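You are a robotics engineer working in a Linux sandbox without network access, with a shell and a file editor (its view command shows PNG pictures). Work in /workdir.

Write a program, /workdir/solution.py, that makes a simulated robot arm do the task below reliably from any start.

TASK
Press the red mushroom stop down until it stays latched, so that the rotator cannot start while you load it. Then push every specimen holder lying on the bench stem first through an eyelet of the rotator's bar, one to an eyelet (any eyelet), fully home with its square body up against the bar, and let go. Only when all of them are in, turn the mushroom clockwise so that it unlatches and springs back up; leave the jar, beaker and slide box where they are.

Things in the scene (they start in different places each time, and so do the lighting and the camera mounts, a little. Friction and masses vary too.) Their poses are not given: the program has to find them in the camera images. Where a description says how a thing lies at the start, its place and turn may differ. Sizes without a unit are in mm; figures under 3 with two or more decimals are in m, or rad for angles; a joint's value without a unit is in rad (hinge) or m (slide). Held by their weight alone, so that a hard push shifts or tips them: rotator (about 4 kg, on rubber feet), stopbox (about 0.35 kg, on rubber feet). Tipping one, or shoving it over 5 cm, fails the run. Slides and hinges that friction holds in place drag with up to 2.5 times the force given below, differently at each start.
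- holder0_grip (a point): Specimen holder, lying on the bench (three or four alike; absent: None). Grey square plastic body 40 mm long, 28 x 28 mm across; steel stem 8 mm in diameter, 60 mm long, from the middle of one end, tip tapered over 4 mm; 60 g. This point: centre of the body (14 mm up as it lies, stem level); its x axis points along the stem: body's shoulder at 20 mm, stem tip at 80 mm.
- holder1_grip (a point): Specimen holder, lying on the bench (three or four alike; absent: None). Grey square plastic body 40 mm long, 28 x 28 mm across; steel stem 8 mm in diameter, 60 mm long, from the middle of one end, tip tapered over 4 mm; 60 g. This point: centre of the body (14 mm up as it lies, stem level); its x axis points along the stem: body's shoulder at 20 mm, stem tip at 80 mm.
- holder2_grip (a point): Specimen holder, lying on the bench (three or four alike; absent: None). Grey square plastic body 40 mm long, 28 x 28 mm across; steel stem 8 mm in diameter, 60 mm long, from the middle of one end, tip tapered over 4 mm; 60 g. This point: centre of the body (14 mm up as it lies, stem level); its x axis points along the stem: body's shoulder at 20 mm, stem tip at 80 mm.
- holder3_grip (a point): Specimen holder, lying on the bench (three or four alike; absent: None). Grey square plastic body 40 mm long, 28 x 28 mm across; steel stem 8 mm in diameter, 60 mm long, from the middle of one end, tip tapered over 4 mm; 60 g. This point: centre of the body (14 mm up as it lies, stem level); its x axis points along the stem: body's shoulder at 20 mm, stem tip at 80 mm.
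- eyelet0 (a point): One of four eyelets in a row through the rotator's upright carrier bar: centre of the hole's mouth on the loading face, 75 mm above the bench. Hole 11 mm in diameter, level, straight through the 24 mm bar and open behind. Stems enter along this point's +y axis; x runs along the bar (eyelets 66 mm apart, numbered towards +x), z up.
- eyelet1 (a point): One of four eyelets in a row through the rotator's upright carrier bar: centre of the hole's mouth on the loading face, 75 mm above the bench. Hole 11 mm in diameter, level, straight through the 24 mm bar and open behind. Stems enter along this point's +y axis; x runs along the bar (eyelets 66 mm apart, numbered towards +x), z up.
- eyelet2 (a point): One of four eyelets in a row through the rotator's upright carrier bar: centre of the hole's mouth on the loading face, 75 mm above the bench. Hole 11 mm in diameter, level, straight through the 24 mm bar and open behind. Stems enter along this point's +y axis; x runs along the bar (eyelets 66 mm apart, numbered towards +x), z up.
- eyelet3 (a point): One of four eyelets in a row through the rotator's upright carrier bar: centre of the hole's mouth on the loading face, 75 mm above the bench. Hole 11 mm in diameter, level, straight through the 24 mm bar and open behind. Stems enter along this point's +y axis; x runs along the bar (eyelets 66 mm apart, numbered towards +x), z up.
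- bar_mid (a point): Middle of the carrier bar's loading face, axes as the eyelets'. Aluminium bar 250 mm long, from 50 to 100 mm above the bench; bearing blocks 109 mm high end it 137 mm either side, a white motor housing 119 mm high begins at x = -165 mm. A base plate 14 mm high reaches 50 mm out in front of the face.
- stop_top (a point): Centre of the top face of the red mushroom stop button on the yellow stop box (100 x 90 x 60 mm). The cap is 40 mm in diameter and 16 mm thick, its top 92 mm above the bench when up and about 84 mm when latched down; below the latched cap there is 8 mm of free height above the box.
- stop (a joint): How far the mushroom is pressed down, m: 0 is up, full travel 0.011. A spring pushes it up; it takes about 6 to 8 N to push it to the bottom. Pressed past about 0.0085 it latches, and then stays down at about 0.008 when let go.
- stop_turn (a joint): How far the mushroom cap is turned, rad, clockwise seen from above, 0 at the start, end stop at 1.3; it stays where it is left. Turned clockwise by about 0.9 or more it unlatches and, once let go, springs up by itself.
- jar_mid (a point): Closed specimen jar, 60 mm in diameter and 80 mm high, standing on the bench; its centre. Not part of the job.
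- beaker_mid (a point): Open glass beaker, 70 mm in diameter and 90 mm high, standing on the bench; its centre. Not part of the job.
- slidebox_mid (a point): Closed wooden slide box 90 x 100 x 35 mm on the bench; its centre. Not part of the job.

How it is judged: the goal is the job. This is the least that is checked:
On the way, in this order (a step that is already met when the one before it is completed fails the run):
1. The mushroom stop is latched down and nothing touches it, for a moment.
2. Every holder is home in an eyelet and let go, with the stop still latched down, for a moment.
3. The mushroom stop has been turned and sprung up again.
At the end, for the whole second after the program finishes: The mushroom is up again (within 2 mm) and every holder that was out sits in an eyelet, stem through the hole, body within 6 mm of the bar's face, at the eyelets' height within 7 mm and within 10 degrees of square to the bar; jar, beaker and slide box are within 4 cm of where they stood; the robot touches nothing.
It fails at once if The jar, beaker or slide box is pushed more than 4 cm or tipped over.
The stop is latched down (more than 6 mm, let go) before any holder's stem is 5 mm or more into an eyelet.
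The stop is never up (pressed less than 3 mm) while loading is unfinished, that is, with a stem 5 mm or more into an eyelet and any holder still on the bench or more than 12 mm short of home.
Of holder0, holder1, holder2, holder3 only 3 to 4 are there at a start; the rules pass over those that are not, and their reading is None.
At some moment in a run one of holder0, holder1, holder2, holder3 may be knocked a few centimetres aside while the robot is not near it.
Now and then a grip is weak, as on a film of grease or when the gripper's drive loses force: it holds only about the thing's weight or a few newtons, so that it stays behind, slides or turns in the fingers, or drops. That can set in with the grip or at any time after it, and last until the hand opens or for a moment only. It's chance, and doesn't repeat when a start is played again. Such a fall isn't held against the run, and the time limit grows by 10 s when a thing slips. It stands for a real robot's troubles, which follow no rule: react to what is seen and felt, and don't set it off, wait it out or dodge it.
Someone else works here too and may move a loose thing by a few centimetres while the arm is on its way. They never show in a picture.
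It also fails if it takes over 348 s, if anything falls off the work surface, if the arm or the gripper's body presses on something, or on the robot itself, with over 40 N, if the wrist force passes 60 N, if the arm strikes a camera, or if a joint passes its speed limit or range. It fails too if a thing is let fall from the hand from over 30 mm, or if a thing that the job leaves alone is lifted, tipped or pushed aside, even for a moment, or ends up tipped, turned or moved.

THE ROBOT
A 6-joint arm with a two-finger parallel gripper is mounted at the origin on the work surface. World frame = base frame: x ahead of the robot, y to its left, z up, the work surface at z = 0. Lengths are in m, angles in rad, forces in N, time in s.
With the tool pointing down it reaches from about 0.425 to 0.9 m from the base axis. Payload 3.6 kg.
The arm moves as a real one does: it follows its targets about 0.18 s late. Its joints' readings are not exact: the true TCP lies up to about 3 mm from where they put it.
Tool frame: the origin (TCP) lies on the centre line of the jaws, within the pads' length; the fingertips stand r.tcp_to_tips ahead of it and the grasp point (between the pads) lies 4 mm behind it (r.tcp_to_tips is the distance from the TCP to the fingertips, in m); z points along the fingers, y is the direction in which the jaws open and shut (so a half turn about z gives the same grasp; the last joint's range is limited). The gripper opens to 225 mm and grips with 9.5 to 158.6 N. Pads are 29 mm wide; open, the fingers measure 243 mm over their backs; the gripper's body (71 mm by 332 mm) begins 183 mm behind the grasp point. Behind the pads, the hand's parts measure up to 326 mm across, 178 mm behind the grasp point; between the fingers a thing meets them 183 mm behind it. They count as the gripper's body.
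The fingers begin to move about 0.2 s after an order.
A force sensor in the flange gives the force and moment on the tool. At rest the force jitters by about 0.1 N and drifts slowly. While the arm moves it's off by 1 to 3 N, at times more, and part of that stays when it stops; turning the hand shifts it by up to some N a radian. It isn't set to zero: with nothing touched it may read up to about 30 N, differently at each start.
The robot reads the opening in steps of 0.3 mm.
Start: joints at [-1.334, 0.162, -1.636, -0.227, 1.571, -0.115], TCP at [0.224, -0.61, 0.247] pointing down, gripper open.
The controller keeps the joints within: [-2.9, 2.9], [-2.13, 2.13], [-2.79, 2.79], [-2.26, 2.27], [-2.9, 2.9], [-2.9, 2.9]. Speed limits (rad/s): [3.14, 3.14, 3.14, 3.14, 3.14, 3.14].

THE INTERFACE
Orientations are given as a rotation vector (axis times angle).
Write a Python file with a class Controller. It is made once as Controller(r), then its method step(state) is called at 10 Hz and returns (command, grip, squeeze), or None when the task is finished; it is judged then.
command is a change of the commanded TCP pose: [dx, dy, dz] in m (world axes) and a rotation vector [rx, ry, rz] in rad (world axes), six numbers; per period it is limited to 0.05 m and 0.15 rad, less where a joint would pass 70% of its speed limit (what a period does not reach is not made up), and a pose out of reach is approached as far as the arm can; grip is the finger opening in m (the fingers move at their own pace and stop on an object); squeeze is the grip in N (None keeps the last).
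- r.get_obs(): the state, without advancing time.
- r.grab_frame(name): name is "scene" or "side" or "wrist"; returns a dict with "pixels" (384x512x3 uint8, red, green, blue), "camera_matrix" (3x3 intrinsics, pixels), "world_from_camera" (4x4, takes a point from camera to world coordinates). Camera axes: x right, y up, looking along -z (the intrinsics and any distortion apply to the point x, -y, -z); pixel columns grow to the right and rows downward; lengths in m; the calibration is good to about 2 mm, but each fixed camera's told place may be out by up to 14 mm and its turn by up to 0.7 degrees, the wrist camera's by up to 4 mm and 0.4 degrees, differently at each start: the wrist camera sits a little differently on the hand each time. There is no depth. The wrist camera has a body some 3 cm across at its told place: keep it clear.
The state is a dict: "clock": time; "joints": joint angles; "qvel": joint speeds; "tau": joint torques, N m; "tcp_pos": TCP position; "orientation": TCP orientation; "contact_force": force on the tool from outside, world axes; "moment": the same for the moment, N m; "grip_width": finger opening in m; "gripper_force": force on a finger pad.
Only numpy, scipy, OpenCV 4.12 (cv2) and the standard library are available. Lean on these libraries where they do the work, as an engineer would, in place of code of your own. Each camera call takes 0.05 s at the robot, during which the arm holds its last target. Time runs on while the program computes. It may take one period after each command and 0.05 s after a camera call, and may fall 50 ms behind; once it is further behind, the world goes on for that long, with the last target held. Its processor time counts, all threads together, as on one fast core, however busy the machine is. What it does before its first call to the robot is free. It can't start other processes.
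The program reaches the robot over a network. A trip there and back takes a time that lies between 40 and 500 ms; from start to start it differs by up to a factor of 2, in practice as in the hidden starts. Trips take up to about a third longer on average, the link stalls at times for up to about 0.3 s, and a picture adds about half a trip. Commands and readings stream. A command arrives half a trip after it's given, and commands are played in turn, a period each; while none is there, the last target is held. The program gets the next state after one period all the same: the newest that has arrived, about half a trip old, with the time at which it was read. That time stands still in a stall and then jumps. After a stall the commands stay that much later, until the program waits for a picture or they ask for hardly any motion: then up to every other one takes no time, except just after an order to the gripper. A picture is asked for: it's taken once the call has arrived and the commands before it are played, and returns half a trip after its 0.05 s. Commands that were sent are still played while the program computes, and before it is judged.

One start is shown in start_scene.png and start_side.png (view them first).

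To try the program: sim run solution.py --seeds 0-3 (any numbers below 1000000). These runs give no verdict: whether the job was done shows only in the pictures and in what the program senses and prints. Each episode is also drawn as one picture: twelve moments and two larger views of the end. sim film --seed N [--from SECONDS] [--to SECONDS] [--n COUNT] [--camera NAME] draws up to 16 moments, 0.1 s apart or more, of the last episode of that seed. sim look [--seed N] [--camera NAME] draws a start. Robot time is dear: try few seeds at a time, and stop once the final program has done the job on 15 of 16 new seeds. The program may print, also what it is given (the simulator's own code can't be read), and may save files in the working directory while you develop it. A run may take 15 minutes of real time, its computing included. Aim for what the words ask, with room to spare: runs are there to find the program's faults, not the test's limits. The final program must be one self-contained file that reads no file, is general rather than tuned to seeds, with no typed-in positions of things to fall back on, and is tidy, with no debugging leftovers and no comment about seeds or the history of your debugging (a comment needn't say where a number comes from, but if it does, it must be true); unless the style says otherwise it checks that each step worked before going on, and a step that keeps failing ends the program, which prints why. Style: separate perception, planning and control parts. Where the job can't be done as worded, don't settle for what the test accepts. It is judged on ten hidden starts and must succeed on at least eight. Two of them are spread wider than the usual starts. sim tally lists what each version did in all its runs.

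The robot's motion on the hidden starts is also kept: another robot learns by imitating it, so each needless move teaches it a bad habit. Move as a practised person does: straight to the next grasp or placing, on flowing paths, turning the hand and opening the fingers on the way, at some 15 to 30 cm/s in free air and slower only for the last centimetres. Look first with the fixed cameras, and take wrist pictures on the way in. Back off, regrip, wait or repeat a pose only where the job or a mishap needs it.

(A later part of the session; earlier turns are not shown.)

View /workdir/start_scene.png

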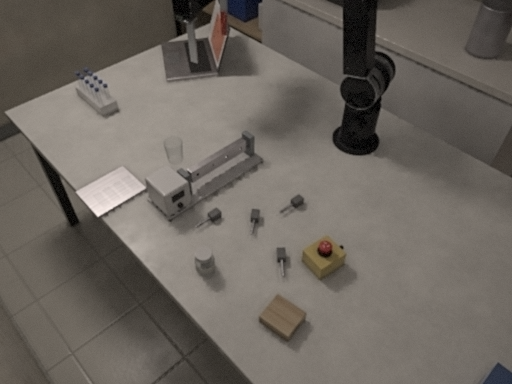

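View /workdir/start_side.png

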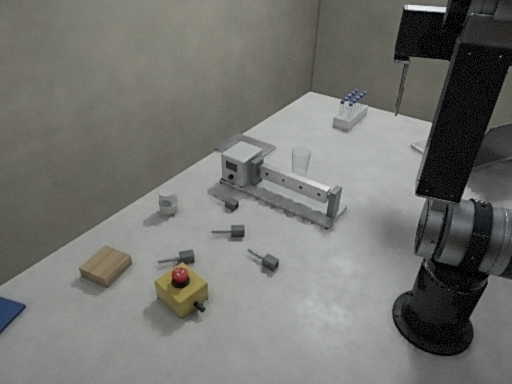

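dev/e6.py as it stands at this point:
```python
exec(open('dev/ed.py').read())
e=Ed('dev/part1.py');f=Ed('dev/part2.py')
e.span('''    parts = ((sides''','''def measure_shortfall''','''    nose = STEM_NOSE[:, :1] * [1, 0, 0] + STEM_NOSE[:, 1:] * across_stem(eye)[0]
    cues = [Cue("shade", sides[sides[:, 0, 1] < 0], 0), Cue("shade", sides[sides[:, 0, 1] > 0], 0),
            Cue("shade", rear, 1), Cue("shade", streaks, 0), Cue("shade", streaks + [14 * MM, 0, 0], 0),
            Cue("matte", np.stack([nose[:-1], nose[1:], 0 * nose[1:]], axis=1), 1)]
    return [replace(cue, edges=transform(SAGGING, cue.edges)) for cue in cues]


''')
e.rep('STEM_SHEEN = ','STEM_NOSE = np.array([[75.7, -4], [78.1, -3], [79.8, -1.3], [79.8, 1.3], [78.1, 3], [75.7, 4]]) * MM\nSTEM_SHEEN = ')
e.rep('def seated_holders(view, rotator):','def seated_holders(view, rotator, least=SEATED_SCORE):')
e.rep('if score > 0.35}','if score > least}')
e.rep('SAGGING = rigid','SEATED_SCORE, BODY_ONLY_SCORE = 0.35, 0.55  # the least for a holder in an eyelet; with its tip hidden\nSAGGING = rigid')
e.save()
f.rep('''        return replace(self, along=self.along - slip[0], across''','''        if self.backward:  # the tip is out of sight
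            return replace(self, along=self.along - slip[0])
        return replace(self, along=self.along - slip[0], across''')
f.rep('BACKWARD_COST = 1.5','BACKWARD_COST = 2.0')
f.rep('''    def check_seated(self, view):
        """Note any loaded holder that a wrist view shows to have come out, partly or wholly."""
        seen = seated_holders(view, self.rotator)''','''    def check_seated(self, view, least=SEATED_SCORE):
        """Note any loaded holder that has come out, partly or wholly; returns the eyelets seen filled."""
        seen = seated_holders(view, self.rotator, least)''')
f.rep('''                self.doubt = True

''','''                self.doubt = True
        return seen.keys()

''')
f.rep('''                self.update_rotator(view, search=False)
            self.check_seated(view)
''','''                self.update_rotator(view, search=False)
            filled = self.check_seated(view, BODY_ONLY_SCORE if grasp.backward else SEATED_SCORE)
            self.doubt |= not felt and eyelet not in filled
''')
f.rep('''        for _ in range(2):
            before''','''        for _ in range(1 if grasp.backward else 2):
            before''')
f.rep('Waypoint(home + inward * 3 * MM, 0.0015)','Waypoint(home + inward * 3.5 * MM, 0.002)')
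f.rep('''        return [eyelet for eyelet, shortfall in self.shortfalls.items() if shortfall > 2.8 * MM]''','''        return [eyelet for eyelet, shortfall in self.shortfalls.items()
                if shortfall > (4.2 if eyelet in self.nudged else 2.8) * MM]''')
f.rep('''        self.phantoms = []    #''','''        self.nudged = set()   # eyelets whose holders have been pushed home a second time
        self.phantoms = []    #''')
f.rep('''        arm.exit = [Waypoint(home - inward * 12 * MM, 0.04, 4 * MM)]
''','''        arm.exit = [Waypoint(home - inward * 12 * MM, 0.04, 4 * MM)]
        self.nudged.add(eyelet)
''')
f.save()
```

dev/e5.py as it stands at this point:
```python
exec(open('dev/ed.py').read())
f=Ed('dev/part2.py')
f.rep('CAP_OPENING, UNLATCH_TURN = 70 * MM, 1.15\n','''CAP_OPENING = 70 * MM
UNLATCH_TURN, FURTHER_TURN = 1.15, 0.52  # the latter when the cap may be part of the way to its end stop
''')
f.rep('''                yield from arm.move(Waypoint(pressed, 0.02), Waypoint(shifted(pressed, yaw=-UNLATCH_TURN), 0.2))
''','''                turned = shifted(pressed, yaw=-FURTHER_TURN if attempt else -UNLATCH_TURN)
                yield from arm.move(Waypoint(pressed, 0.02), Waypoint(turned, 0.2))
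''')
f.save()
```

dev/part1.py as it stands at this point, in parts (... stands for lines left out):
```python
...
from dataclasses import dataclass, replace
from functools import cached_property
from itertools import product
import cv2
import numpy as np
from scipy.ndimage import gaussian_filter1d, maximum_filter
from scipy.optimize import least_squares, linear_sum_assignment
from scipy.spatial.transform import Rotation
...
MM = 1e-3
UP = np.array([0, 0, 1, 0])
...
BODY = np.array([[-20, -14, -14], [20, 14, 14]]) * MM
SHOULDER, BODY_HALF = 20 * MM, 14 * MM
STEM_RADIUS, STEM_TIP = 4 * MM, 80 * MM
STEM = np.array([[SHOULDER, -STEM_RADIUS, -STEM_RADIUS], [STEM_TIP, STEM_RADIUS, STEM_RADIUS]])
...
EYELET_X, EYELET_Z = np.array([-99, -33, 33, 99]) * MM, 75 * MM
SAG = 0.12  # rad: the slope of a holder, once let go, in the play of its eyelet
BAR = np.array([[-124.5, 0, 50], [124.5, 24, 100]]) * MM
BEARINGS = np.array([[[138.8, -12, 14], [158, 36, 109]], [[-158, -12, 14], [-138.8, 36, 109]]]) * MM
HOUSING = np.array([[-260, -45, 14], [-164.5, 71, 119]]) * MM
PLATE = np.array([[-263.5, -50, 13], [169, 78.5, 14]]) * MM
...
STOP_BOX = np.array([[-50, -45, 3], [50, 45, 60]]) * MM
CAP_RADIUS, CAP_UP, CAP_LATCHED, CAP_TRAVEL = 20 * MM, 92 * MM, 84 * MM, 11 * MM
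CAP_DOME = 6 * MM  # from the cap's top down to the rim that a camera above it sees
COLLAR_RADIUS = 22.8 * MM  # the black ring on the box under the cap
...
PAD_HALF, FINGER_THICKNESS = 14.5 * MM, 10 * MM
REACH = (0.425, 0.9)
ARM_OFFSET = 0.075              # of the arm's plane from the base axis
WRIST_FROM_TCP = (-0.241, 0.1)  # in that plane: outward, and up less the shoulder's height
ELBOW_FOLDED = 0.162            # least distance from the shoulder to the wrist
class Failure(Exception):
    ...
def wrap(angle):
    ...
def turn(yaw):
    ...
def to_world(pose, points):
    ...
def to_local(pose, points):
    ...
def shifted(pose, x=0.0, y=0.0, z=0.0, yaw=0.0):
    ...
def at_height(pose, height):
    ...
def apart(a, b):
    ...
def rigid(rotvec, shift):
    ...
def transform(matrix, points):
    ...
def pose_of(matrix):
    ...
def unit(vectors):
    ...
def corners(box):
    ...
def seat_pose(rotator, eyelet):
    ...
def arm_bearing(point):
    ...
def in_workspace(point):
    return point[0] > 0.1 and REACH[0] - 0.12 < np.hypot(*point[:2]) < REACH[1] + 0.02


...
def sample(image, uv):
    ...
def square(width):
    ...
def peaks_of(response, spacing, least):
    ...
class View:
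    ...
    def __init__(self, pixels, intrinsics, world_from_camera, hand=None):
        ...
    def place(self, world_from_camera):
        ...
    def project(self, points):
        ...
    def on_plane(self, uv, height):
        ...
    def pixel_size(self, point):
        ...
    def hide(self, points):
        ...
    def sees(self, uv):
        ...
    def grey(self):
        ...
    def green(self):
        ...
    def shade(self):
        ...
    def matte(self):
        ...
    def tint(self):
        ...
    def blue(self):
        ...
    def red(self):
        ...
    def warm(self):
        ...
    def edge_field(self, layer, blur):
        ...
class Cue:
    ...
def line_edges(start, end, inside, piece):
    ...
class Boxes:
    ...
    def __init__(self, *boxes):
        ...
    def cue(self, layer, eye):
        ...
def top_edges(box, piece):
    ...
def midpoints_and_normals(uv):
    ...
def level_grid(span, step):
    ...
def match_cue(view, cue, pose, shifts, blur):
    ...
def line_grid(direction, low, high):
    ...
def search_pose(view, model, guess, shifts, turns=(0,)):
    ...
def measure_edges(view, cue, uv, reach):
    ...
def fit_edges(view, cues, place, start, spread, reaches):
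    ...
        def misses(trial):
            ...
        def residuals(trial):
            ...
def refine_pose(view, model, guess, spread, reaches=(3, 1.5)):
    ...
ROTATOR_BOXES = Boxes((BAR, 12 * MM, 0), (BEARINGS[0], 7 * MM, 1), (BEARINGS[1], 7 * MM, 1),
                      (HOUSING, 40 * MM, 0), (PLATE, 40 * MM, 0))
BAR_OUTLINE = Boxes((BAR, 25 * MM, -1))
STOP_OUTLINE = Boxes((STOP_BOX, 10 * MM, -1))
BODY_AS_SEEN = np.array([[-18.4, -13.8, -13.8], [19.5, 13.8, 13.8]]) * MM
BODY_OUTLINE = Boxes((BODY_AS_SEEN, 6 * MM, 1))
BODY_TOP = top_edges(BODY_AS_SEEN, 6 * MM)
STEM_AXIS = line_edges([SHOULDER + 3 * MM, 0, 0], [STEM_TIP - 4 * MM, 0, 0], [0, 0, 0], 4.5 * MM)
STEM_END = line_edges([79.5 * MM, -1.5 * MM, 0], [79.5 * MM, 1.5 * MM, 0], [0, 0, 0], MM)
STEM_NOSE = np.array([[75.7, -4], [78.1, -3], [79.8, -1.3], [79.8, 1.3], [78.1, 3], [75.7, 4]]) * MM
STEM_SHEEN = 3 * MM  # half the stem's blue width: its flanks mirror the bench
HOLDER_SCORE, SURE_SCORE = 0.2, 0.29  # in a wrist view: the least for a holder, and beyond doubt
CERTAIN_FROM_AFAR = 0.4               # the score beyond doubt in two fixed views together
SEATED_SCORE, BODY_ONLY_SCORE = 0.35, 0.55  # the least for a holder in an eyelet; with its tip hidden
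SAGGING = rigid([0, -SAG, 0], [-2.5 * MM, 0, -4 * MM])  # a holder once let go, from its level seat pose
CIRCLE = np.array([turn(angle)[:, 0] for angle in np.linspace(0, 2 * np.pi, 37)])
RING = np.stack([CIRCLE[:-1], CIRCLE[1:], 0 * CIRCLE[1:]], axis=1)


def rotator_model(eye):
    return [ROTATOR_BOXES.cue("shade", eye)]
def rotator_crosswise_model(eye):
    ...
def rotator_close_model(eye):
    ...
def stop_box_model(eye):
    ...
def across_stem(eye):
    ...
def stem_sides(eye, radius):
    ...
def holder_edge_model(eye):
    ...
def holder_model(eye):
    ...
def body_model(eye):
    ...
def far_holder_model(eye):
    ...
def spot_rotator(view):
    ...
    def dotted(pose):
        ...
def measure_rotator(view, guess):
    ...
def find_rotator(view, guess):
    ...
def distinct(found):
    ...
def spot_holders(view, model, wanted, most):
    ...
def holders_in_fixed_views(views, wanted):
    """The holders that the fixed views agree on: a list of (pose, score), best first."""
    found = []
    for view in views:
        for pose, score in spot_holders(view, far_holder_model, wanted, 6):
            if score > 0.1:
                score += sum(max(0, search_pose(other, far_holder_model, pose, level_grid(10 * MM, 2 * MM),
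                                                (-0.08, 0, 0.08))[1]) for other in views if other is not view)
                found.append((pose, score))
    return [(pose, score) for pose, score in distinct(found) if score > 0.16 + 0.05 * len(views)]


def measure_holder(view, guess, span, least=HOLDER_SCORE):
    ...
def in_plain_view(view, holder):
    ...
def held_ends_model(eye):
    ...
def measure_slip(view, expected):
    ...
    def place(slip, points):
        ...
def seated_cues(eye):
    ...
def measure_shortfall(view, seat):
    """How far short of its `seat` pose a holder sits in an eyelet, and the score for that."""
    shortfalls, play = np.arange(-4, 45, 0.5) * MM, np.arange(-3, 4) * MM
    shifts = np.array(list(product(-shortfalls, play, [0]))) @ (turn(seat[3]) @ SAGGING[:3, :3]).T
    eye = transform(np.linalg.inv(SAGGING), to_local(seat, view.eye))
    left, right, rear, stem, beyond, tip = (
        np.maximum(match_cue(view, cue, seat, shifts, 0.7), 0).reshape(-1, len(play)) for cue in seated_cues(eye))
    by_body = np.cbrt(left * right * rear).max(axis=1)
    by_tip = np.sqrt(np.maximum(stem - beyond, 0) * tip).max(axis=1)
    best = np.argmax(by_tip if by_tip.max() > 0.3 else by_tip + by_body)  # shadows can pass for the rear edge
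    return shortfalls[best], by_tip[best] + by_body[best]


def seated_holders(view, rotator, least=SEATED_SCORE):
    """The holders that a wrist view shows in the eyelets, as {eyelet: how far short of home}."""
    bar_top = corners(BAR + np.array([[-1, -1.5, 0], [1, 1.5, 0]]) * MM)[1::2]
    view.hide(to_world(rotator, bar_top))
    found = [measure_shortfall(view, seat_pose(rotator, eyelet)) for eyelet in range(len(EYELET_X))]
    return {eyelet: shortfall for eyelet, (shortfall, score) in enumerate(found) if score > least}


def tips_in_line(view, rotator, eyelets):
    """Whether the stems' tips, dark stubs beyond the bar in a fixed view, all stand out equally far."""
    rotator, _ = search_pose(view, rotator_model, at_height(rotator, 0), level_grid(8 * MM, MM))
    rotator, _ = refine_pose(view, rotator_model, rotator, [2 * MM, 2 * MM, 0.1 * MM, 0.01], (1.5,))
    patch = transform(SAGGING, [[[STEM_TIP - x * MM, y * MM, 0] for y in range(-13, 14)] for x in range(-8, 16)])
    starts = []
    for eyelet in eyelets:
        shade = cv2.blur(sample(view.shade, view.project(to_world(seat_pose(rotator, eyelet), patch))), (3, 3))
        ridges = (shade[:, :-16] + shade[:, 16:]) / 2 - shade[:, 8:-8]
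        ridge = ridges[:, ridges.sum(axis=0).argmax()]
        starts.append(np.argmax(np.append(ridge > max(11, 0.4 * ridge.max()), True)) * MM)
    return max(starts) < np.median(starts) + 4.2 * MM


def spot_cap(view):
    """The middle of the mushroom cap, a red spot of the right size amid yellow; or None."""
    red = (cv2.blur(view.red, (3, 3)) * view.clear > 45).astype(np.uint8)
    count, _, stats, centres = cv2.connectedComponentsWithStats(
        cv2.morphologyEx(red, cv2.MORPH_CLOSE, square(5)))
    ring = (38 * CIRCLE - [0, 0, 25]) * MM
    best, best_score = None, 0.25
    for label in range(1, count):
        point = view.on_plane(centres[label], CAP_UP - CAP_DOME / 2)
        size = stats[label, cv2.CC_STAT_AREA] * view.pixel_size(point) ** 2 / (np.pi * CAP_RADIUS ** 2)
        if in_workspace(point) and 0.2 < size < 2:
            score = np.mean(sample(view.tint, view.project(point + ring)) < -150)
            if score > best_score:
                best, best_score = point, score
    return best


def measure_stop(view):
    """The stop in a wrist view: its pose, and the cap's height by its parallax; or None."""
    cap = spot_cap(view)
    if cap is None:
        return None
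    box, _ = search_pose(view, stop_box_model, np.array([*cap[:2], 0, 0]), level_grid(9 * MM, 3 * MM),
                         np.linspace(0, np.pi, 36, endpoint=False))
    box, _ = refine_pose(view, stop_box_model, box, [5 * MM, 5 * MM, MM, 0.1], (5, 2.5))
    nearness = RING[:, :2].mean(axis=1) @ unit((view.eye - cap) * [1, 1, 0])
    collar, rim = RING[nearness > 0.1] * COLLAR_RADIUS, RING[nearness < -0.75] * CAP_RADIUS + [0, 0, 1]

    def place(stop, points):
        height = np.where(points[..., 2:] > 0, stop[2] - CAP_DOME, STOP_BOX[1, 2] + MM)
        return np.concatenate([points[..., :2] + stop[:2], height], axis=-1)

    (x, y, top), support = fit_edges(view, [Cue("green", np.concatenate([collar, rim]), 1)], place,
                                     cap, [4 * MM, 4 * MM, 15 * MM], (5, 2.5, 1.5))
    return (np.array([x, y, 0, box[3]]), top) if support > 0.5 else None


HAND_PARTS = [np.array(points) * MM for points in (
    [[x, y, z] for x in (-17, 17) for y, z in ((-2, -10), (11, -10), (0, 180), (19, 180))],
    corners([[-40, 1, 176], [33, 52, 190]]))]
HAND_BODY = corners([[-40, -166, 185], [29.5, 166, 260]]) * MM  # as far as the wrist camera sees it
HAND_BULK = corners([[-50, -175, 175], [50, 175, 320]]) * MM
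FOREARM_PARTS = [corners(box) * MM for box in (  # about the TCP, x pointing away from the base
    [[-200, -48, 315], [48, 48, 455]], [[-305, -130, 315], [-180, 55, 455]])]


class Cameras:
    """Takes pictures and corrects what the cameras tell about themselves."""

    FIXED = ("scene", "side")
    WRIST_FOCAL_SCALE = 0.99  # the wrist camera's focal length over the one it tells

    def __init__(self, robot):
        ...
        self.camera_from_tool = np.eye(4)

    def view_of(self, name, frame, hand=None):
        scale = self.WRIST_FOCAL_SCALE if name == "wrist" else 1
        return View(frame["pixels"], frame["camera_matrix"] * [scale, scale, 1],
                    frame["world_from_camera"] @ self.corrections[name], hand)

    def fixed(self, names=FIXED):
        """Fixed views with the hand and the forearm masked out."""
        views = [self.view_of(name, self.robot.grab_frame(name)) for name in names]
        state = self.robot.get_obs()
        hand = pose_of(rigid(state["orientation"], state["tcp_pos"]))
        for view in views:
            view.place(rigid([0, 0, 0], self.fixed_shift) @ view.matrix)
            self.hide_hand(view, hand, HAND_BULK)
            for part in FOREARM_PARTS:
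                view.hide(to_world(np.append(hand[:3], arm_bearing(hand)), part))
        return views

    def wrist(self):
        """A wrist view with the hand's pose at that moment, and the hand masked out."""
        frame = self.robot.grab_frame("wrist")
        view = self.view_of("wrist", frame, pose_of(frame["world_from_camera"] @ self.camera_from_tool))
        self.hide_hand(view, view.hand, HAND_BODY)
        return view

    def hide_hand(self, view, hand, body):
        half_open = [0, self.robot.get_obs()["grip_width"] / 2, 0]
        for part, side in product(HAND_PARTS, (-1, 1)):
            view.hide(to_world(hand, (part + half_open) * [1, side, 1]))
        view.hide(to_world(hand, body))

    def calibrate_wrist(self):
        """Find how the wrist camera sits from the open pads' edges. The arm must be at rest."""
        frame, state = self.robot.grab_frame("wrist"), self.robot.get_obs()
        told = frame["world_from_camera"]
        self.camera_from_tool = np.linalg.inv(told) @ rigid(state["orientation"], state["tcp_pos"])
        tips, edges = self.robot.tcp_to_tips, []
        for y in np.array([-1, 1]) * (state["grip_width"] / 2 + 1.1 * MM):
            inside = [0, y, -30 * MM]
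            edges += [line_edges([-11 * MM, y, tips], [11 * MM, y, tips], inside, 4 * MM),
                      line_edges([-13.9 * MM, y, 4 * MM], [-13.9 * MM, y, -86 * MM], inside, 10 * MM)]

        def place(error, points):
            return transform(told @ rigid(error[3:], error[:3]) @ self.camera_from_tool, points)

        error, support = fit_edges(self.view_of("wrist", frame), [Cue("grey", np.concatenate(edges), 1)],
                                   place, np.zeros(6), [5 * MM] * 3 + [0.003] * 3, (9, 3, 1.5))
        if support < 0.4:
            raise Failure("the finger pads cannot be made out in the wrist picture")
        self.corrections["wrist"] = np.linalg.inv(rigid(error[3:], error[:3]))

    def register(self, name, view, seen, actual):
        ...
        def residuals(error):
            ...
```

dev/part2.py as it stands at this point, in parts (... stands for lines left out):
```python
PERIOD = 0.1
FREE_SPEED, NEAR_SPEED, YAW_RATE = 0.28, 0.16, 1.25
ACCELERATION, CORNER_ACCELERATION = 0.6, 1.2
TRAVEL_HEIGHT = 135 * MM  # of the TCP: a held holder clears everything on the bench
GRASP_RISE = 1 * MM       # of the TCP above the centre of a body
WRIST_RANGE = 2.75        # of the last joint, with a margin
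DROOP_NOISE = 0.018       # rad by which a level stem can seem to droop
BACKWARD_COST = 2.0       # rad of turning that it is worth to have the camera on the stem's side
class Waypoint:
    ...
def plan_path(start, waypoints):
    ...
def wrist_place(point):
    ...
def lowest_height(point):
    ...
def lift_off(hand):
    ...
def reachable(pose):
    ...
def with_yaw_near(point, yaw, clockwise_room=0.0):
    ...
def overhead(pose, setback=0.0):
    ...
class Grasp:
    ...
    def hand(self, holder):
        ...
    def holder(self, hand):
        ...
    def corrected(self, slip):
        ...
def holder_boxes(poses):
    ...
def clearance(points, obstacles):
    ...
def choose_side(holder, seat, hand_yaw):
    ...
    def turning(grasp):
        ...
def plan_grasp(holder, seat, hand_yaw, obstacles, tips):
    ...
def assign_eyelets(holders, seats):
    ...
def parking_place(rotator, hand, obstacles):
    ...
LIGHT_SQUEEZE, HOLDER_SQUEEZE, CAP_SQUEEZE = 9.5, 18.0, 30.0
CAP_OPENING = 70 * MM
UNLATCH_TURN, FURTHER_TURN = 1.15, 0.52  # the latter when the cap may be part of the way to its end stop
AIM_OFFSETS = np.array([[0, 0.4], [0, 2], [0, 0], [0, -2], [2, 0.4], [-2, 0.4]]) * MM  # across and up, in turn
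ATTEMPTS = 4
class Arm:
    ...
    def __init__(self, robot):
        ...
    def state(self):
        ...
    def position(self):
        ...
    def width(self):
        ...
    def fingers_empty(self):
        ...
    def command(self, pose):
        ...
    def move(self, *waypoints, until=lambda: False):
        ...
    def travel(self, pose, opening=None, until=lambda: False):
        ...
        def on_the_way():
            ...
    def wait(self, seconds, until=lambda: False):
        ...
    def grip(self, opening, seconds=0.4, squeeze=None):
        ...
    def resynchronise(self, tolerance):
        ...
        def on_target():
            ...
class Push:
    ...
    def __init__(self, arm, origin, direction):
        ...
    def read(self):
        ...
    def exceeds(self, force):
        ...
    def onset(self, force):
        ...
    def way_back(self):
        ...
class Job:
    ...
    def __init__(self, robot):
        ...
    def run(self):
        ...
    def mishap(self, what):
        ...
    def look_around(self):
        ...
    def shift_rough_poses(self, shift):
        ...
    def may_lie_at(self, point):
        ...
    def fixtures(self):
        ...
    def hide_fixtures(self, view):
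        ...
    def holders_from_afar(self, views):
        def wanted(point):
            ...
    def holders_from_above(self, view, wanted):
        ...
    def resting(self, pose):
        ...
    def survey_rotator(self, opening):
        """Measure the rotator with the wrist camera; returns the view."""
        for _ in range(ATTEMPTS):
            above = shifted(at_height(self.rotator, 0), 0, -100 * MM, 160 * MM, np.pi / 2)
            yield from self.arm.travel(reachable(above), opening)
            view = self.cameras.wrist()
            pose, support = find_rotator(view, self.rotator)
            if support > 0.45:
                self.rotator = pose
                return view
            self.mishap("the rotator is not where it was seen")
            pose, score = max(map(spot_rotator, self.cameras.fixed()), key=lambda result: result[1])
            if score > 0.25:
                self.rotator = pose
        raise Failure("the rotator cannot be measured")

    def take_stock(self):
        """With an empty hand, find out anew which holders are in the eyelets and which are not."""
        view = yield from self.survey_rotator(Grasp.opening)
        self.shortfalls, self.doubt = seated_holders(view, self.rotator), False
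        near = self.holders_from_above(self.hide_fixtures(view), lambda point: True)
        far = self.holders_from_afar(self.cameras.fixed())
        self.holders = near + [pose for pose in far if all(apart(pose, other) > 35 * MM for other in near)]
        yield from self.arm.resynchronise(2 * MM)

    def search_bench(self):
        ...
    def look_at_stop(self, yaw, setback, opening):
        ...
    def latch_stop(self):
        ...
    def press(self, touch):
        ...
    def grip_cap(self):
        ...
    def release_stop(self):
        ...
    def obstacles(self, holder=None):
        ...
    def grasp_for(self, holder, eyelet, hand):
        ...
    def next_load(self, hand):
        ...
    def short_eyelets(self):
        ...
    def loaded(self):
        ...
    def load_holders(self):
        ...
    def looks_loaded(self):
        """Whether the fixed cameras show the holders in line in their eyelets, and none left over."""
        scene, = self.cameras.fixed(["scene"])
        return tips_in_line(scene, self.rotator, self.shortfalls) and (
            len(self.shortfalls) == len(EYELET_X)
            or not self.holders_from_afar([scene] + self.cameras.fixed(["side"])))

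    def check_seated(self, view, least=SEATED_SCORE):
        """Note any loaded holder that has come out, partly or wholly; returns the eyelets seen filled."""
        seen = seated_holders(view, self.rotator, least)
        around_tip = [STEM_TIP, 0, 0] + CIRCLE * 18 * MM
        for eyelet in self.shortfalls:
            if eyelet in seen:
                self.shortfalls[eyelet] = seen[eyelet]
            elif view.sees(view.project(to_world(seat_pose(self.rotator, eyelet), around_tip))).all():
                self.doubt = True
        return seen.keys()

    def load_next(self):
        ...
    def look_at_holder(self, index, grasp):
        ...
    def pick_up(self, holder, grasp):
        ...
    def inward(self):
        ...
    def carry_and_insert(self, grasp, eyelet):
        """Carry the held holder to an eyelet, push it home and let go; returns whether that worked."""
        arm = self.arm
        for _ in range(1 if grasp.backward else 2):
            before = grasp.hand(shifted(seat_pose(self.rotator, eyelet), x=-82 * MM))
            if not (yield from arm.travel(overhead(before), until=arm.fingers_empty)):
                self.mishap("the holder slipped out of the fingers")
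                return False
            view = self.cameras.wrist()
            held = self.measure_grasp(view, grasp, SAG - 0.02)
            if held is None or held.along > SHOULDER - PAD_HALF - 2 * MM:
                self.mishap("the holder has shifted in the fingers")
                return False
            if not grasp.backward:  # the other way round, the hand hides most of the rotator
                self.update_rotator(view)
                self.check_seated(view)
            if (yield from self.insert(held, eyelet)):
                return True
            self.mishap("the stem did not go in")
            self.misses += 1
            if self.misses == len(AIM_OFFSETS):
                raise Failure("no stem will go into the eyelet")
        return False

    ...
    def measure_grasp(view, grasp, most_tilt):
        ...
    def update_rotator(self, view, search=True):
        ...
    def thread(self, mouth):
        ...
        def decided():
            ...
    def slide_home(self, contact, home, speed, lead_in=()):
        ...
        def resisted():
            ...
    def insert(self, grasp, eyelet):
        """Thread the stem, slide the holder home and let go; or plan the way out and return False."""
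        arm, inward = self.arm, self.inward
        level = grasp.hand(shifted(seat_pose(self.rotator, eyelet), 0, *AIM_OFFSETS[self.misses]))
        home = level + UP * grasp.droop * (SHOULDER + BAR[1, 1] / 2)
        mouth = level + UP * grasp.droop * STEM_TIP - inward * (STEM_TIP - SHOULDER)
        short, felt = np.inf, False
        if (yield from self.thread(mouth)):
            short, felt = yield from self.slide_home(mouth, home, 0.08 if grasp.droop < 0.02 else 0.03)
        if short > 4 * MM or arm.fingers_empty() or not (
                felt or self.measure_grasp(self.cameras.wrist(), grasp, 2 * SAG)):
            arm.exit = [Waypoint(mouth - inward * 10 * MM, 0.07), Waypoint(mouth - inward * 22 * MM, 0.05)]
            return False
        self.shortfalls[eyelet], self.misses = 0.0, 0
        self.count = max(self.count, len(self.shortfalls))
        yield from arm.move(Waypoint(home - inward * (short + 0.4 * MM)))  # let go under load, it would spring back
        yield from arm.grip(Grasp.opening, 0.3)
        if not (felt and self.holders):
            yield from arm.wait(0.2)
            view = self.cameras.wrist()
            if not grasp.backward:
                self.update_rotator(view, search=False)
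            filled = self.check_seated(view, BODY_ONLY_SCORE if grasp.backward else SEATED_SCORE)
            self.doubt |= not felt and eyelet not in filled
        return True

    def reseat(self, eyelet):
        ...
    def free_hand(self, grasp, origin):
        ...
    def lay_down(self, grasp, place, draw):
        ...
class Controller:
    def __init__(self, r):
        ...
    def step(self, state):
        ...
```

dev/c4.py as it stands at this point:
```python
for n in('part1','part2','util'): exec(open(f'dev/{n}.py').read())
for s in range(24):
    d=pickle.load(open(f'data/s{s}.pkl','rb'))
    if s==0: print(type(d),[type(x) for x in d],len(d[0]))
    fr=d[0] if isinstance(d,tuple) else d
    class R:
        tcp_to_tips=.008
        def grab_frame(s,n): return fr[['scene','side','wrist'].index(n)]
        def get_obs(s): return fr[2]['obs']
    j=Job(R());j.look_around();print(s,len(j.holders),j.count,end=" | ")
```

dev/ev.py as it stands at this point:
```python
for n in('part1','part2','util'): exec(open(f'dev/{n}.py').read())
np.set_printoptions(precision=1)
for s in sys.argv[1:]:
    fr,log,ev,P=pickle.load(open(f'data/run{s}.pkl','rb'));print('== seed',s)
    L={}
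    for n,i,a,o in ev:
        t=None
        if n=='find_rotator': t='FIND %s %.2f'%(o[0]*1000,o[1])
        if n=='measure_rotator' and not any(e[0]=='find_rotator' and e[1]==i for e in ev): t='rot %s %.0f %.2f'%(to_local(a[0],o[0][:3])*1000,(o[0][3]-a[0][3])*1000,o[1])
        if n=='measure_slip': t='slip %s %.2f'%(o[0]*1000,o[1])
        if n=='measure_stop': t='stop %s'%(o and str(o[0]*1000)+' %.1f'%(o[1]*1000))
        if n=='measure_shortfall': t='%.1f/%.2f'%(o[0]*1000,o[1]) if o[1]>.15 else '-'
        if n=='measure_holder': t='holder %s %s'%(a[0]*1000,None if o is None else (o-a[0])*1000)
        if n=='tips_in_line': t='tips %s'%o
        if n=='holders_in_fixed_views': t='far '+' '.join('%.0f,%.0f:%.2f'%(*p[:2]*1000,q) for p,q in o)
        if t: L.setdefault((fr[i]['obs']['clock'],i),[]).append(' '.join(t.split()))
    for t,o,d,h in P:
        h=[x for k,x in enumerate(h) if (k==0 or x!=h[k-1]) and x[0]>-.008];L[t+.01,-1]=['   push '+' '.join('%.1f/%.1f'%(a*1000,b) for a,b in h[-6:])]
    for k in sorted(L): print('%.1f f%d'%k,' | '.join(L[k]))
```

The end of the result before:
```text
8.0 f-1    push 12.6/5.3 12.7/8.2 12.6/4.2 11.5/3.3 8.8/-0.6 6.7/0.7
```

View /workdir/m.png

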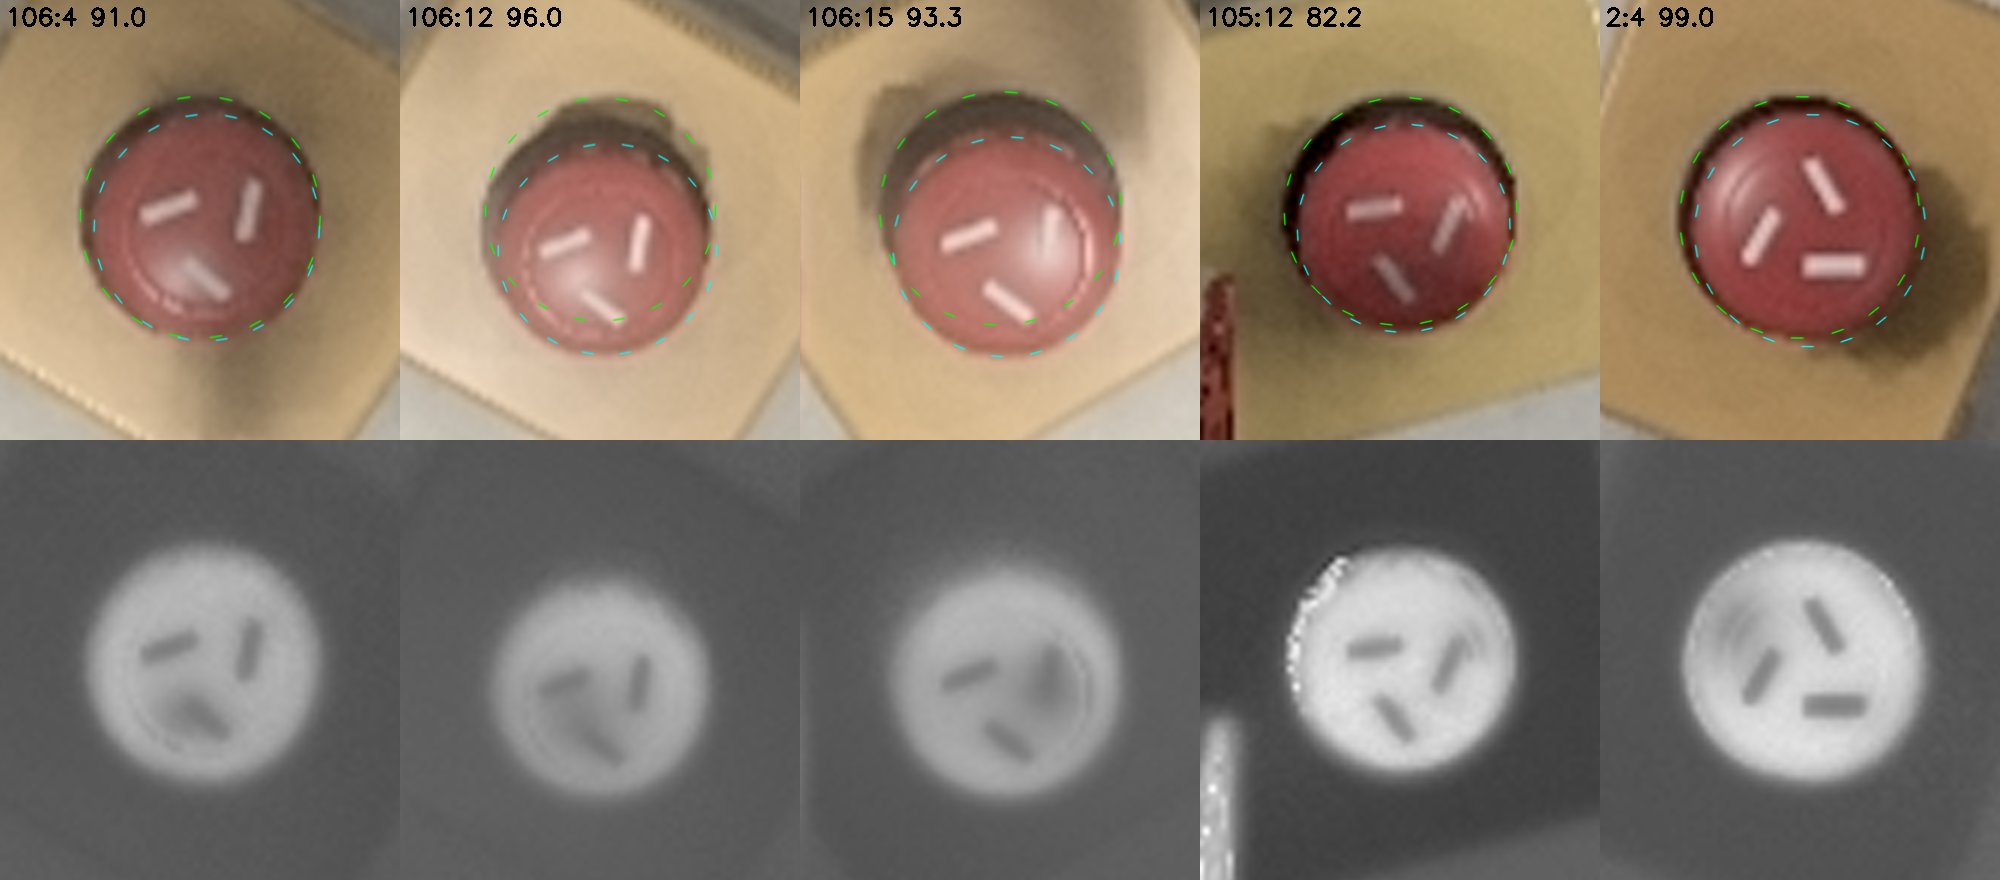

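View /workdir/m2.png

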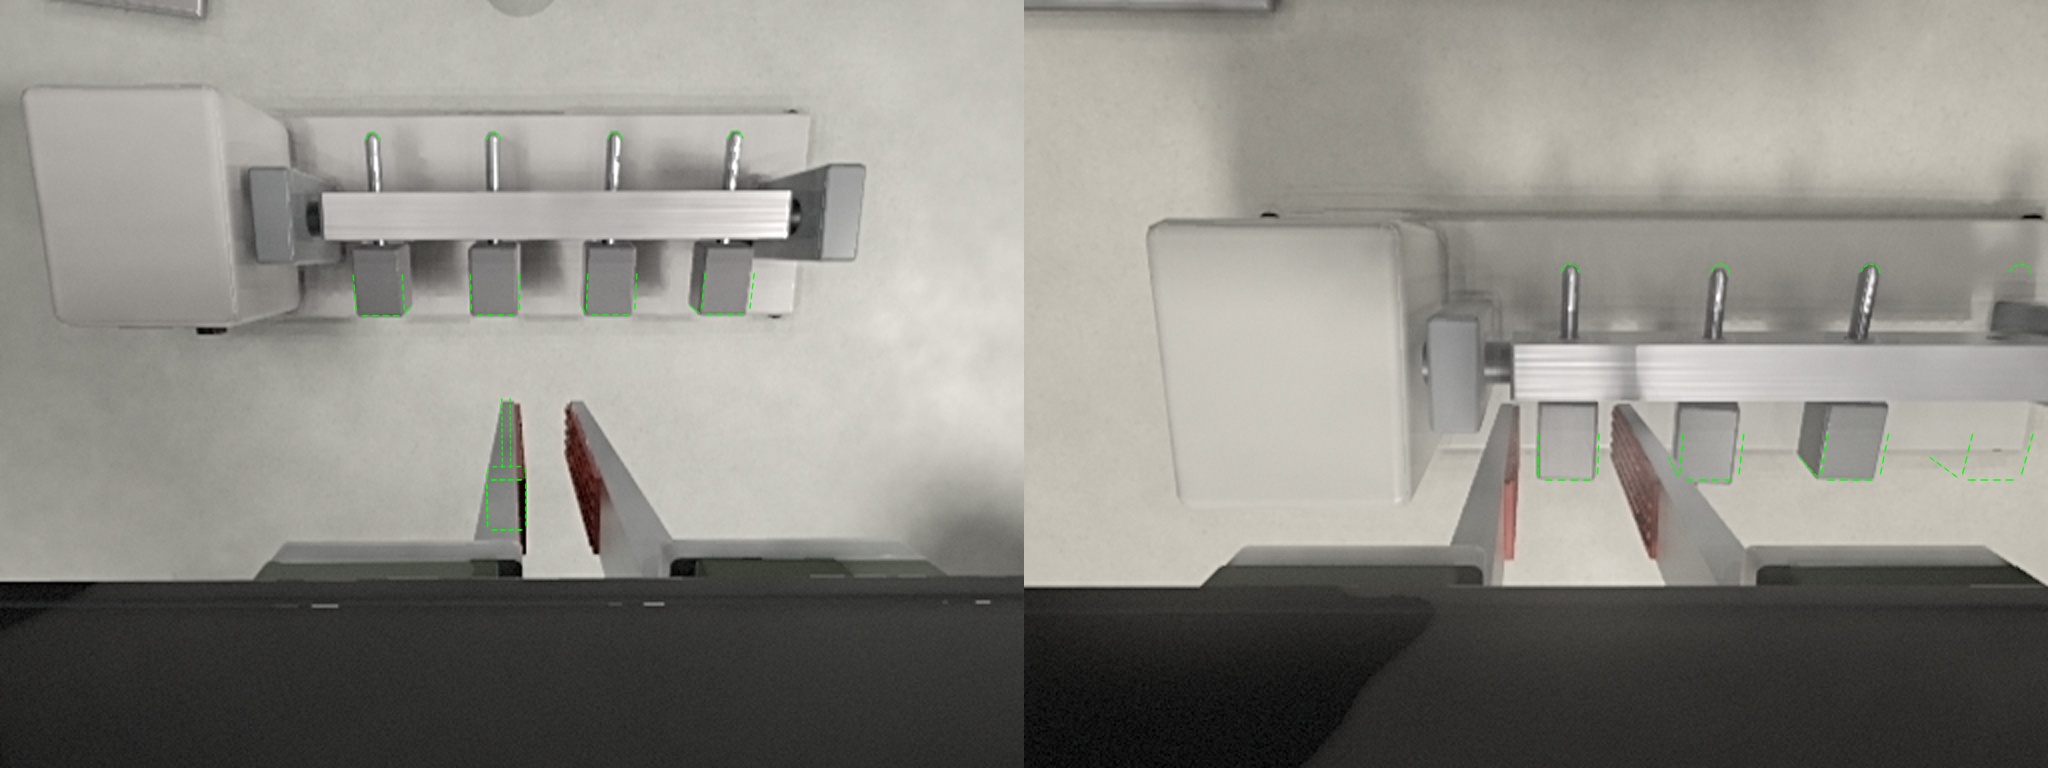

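```bash
cd /workdir && cat > dev/e7.py <<'E'
exec(open('dev/ed.py').read())
e=Ed('dev/part1.py');f=Ed('dev/part2.py')
e.span('''    (x, y, top), support = fit_edges''','''HAND_PARTS''','''    sight = cap - view.eye
    start = view.eye + sight * ((box[:2] - view.eye[:2]) @ sight[:2]) / (sight[:2] @ sight[:2])
    (x, y, top), support = fit_edges(view, [Cue("green", collar, 1), Cue("red", rim, -1)], place,
                                     [*box[:2], start[2] + CAP_DOME], [1.5 * MM, 1.5 * MM, 15 * MM], (2.5, 1.5))
    return (np.array([x, y, 0, box[3]]), top) if support > 0.5 else None


''')
e.span('''    def fixed(self''','''    def calibrate_wrist''','''    def fixed(self, names=FIXED):
        """Fixed views with the hand and the forearm masked out."""
        views = [self.view_of(name, self.robot.grab_frame(name)) for name in names]
        state = self.robot.get_obs()
        hand = pose_of(rigid(state["orientation"], state["tcp_pos"]))
        for view in views:
            view.place(rigid([0, 0, 0], self.fixed_shift) @ view.matrix)
            hide_hand(view, hand, HAND_BULK, [state["grip_width"]])
            for part in FOREARM_PARTS:
                view.hide(to_world(np.append(hand[:3], arm_bearing(hand)), part))
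        return views

    def wrist(self):
        """A wrist view with the hand's pose at that moment, and the hand masked out."""
        before, frame, after = self.robot.get_obs(), self.robot.grab_frame("wrist"), self.robot.get_obs()
        view = self.view_of("wrist", frame, pose_of(frame["world_from_camera"] @ self.camera_from_tool))
        hide_hand(view, view.hand, HAND_BODY, [before["grip_width"], after["grip_width"]])
        return view

''')
e.rep('''class Cameras:''','''def hide_hand(view, hand, body, widths):
    """Mask the gripper's body, and its fingers over the openings that they may have had."""
    for part, side in product(HAND_PARTS, (-1, 1)):
        view.hide(to_world(hand, np.vstack([part + [0, width / 2, 0] for width in widths]) * [1, side, 1]))
    view.hide(to_world(hand, body))


class Cameras:''')
e.rep("* view.clear > 45)","* view.clear > 38)")
# seated holders: one acceptance rule
e.rep('''in an eyelet, and the score for that."""
    shortfalls, play''','''in an eyelet; None if none is seen there."""
    shortfalls, play''')
e.span('''    best = np.argmax(by_tip if''','''def tips_in_line''','''    if by_tip.max() > 0.3:  # the surer cue: a shadow can pass for the body's rear edge
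        return shortfalls[by_tip.argmax()]
    return shortfalls[by_body.argmax()] if by_body.max() > 0.5 else None


def seated_holders(view, rotator):
    """The holders that a wrist view shows in the eyelets, as {eyelet: how far short of home}."""
    bar_top = corners(BAR + np.array([[-1, -1.5, 0], [1, 1.5, 0]]) * MM)[1::2]
    view.hide(to_world(rotator, bar_top))
    found = [measure_shortfall(view, seat_pose(rotator, eyelet)) for eyelet in range(len(EYELET_X))]
    return {eyelet: shortfall for eyelet, shortfall in enumerate(found) if shortfall is not None}


''')
e.span('SEATED_SCORE, BODY','SAGGING = rigid','')
e.rep('score > 0.16 + 0.05 * len(views)]','score > 0.29]')
e.rep('point[0] > 0.1 and','point[0] > 0.15 and')
e.save()
f.rep('def check_seated(self, view, least=SEATED_SCORE)','def check_seated(self, view)')
f.rep('self.rotator, least)','self.rotator)')
f.rep('self.check_seated(view, BODY_ONLY_SCORE if grasp.backward else SEATED_SCORE)','self.check_seated(view)')
f.save()
E
python3 dev/e7.py; sed -i "s|t='%.1f/%.2f'%(o\[0\]\*1000,o\[1\]) if o\[1\]>.15 else '-'|t='-' if o is None else '%.1f'%(o*1000)|" dev/ev.py
cat > dev/c13.py <<'E'
src=open('dev/part1.py').read().replace("    sight = cap - view.eye\n","    sight = cap - view.eye;G['box']=box\n").replace("    if by_tip.max() > 0.3:","    G['s']=(by_tip.max(),by_body.max(),shortfalls[by_body.argmax()]*1000)\n    if by_tip.max() > 0.3:").replace("    return (np.array([x, y, 0, box[3]])","    G['su']=support;G['st']=start[2]+CAP_DOME\n    return (np.array([x, y, 0, box[3]])")
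exec(src);G={}
for n in('part2','util'): exec(open(f'dev/{n}.py').read())
F=[];B=[]
for s in (1,2,3,4,5,6,900,901,*range(102,int(sys.argv[1]))):
    fr,log,ev,P=pickle.load(open(f'data/run{s}.pkl','rb'));c,W=cams(fr);out=[]
    for n,i,a,o in ev:
        if n=='measure_stop':
            r=measure_stop(W(fr[i]));out.append('%.1f (%.1f) d%.1f s%.2f'%(r[1]*1000,G['st']*1000,apart(r[0],G['box'])*1000,G['su']) if r else 'NONE')
        if n=='measure_shortfall' and fr[i]['name']=='wrist':
            v=W(fr[i]);rot=shifted(a[0],yaw=-np.pi/2)
            v.hide(to_world(shifted(rot,0,SHOULDER,-EYELET_Z),corners(BAR + np.array([[-100, -1.5, 0], [100, 1.5, 0]]) * MM)[1::2]))
            r=measure_shortfall(v,a[0]);(F if abs(wrap(v.hand[3]-a[0][3]))<1 else B).append((*G['s'],s,i))
    print(s,' | '.join(out))
F=np.array(F);print(F[(F[:,0]>.2)&(F[:,0]<.45)|(F[:,0]<=.2)&(F[:,1]>.3)]);B=np.array(B);print(B[B[:,1]>.45,1:].T)
E
python3 dev/c13.py 108; python3 dev/c4.py
```

```text
1 88.9 (79.4) d0.4 s1.00 | 83.1 (79.4) d0.1 s1.00 | 91.1 (91.2) d0.4 s1.00
2 92.9 (77.6) d0.5 s1.00 | 83.6 (75.2) d0.7 s1.00 | 91.7 (86.9) d1.1 s1.00
3 93.6 (78.4) d0.7 s1.00 | 83.2 (81.6) d1.7 s1.00 | 83.6 (80.3) d1.2 s1.00 | 91.5 (86.1) d1.5 s1.00
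4 87.8 (78.4) d0.8 s1.00 | 84.4 (79.1) d0.2 s1.00 | 91.9 (84.6) d0.8 s1.00
5 87.6 (80.7) d0.4 s1.00 | 83.0 (80.2) d1.6 s1.00 | 83.0 (80.6) d1.8 s1.00 | 90.0 (84.5) d1.0 s1.00
6 88.3 (71.4) d0.3 s1.00 | 83.4 (75.9) d0.4 s1.00 | 83.3 (76.3) d0.6 s1.00 | 91.6 (87.6) d1.2 s1.00
900 90.6 (85.0) d0.9 s1.00 | 80.7 (79.1) d0.7 s1.00 | 84.9 (83.9) d0.0 s1.00 | 84.2 (83.2) d0.1 s1.00 | 92.3 (89.0) d0.3 s1.00
901 88.1 (78.4) d0.1 s1.00 | 84.2 (73.5) d1.3 s1.00 | 84.8 (80.2) d0.6 s1.00 | 84.7 (81.1) d1.0 s1.00 | 91.7 (89.6) d1.5 s1.00
102 88.4 (79.0) d0.3 s1.00 | 84.2 (80.1) d0.8 s1.00 | 90.7 (85.5) d0.1 s1.00
103 93.2 (81.0) d0.4 s1.00 | 84.8 (79.6) d0.9 s1.00 | 84.9 (79.4) d1.0 s1.00 | 90.2 (88.5) d0.8 s1.00
104 89.7 (86.7) d0.4 s1.00 | 83.7 (81.2) d0.9 s1.00 | 92.2 (88.7) d0.3 s1.00
105 88.8 (76.8) d0.8 s1.00 | 80.8 (76.9) d0.8 s1.00 | 92.8 (86.0) d0.3 s1.00
106 88.8 (79.6) d0.3 s1.00 | 84.9 (81.1) d0.6 s0.96 | 92.5 (91.0) d0.7 s1.00
107 89.1 (79.1) d0.3 s1.00 | 83.5 (80.7) d0.7 s1.00 | 91.7 (84.6) d0.3 s1.00
[[  0.38   0.57  -0.5  103.    10.  ]
 [  0.41   0.68   1.   103.    10.  ]
 [  0.37   0.68   1.   103.    15.  ]
 [  0.44   0.65   0.5  103.    15.  ]
 [  0.3    0.02  23.   106.    11.  ]
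 [  0.43   0.13   5.5  107.    13.  ]]
[[  0.57   0.6    0.5    0.56   0.59   0.46   0.62   0.51   0.57   0.46   0.47   0.48   0.64   0.54   0.52]
 [ -4.    -1.    -1.    -1.5    0.     1.     0.5    1.     1.5    1.5    2.     1.5    0.5   -3.    -1.  ]
 [  1.     1.     1.     1.     3.     3.     3.     3.   900.   900.   900.   901.   901.   105.   105.  ]
 [ 15.    15.    15.    15.    13.    13.    13.    13.    22.    22.    22.    25.    25.    11.    11.  ]]
<class 'list'> [<class 'dict'>, <class 'dict'>, <class 'dict'>] 5
0 3 3 | 1 4 4 | 2 4 4 | 3 4 4 | 4 3 3 | 5 4 4 | 6 4 4 | 7 4 4 | 8 3 3 | 9 4 4 | 10 3 3 | 11 4 4 | 12 4 4 | 13 4 4 | 14 3 3 | 15 4 4 | 16 3 3 | 17 4 4 | 18 3 3 | 19 4 4 | 20 4 4 | 21 4 4 | 22 4 4 | 23 3 3 |
```

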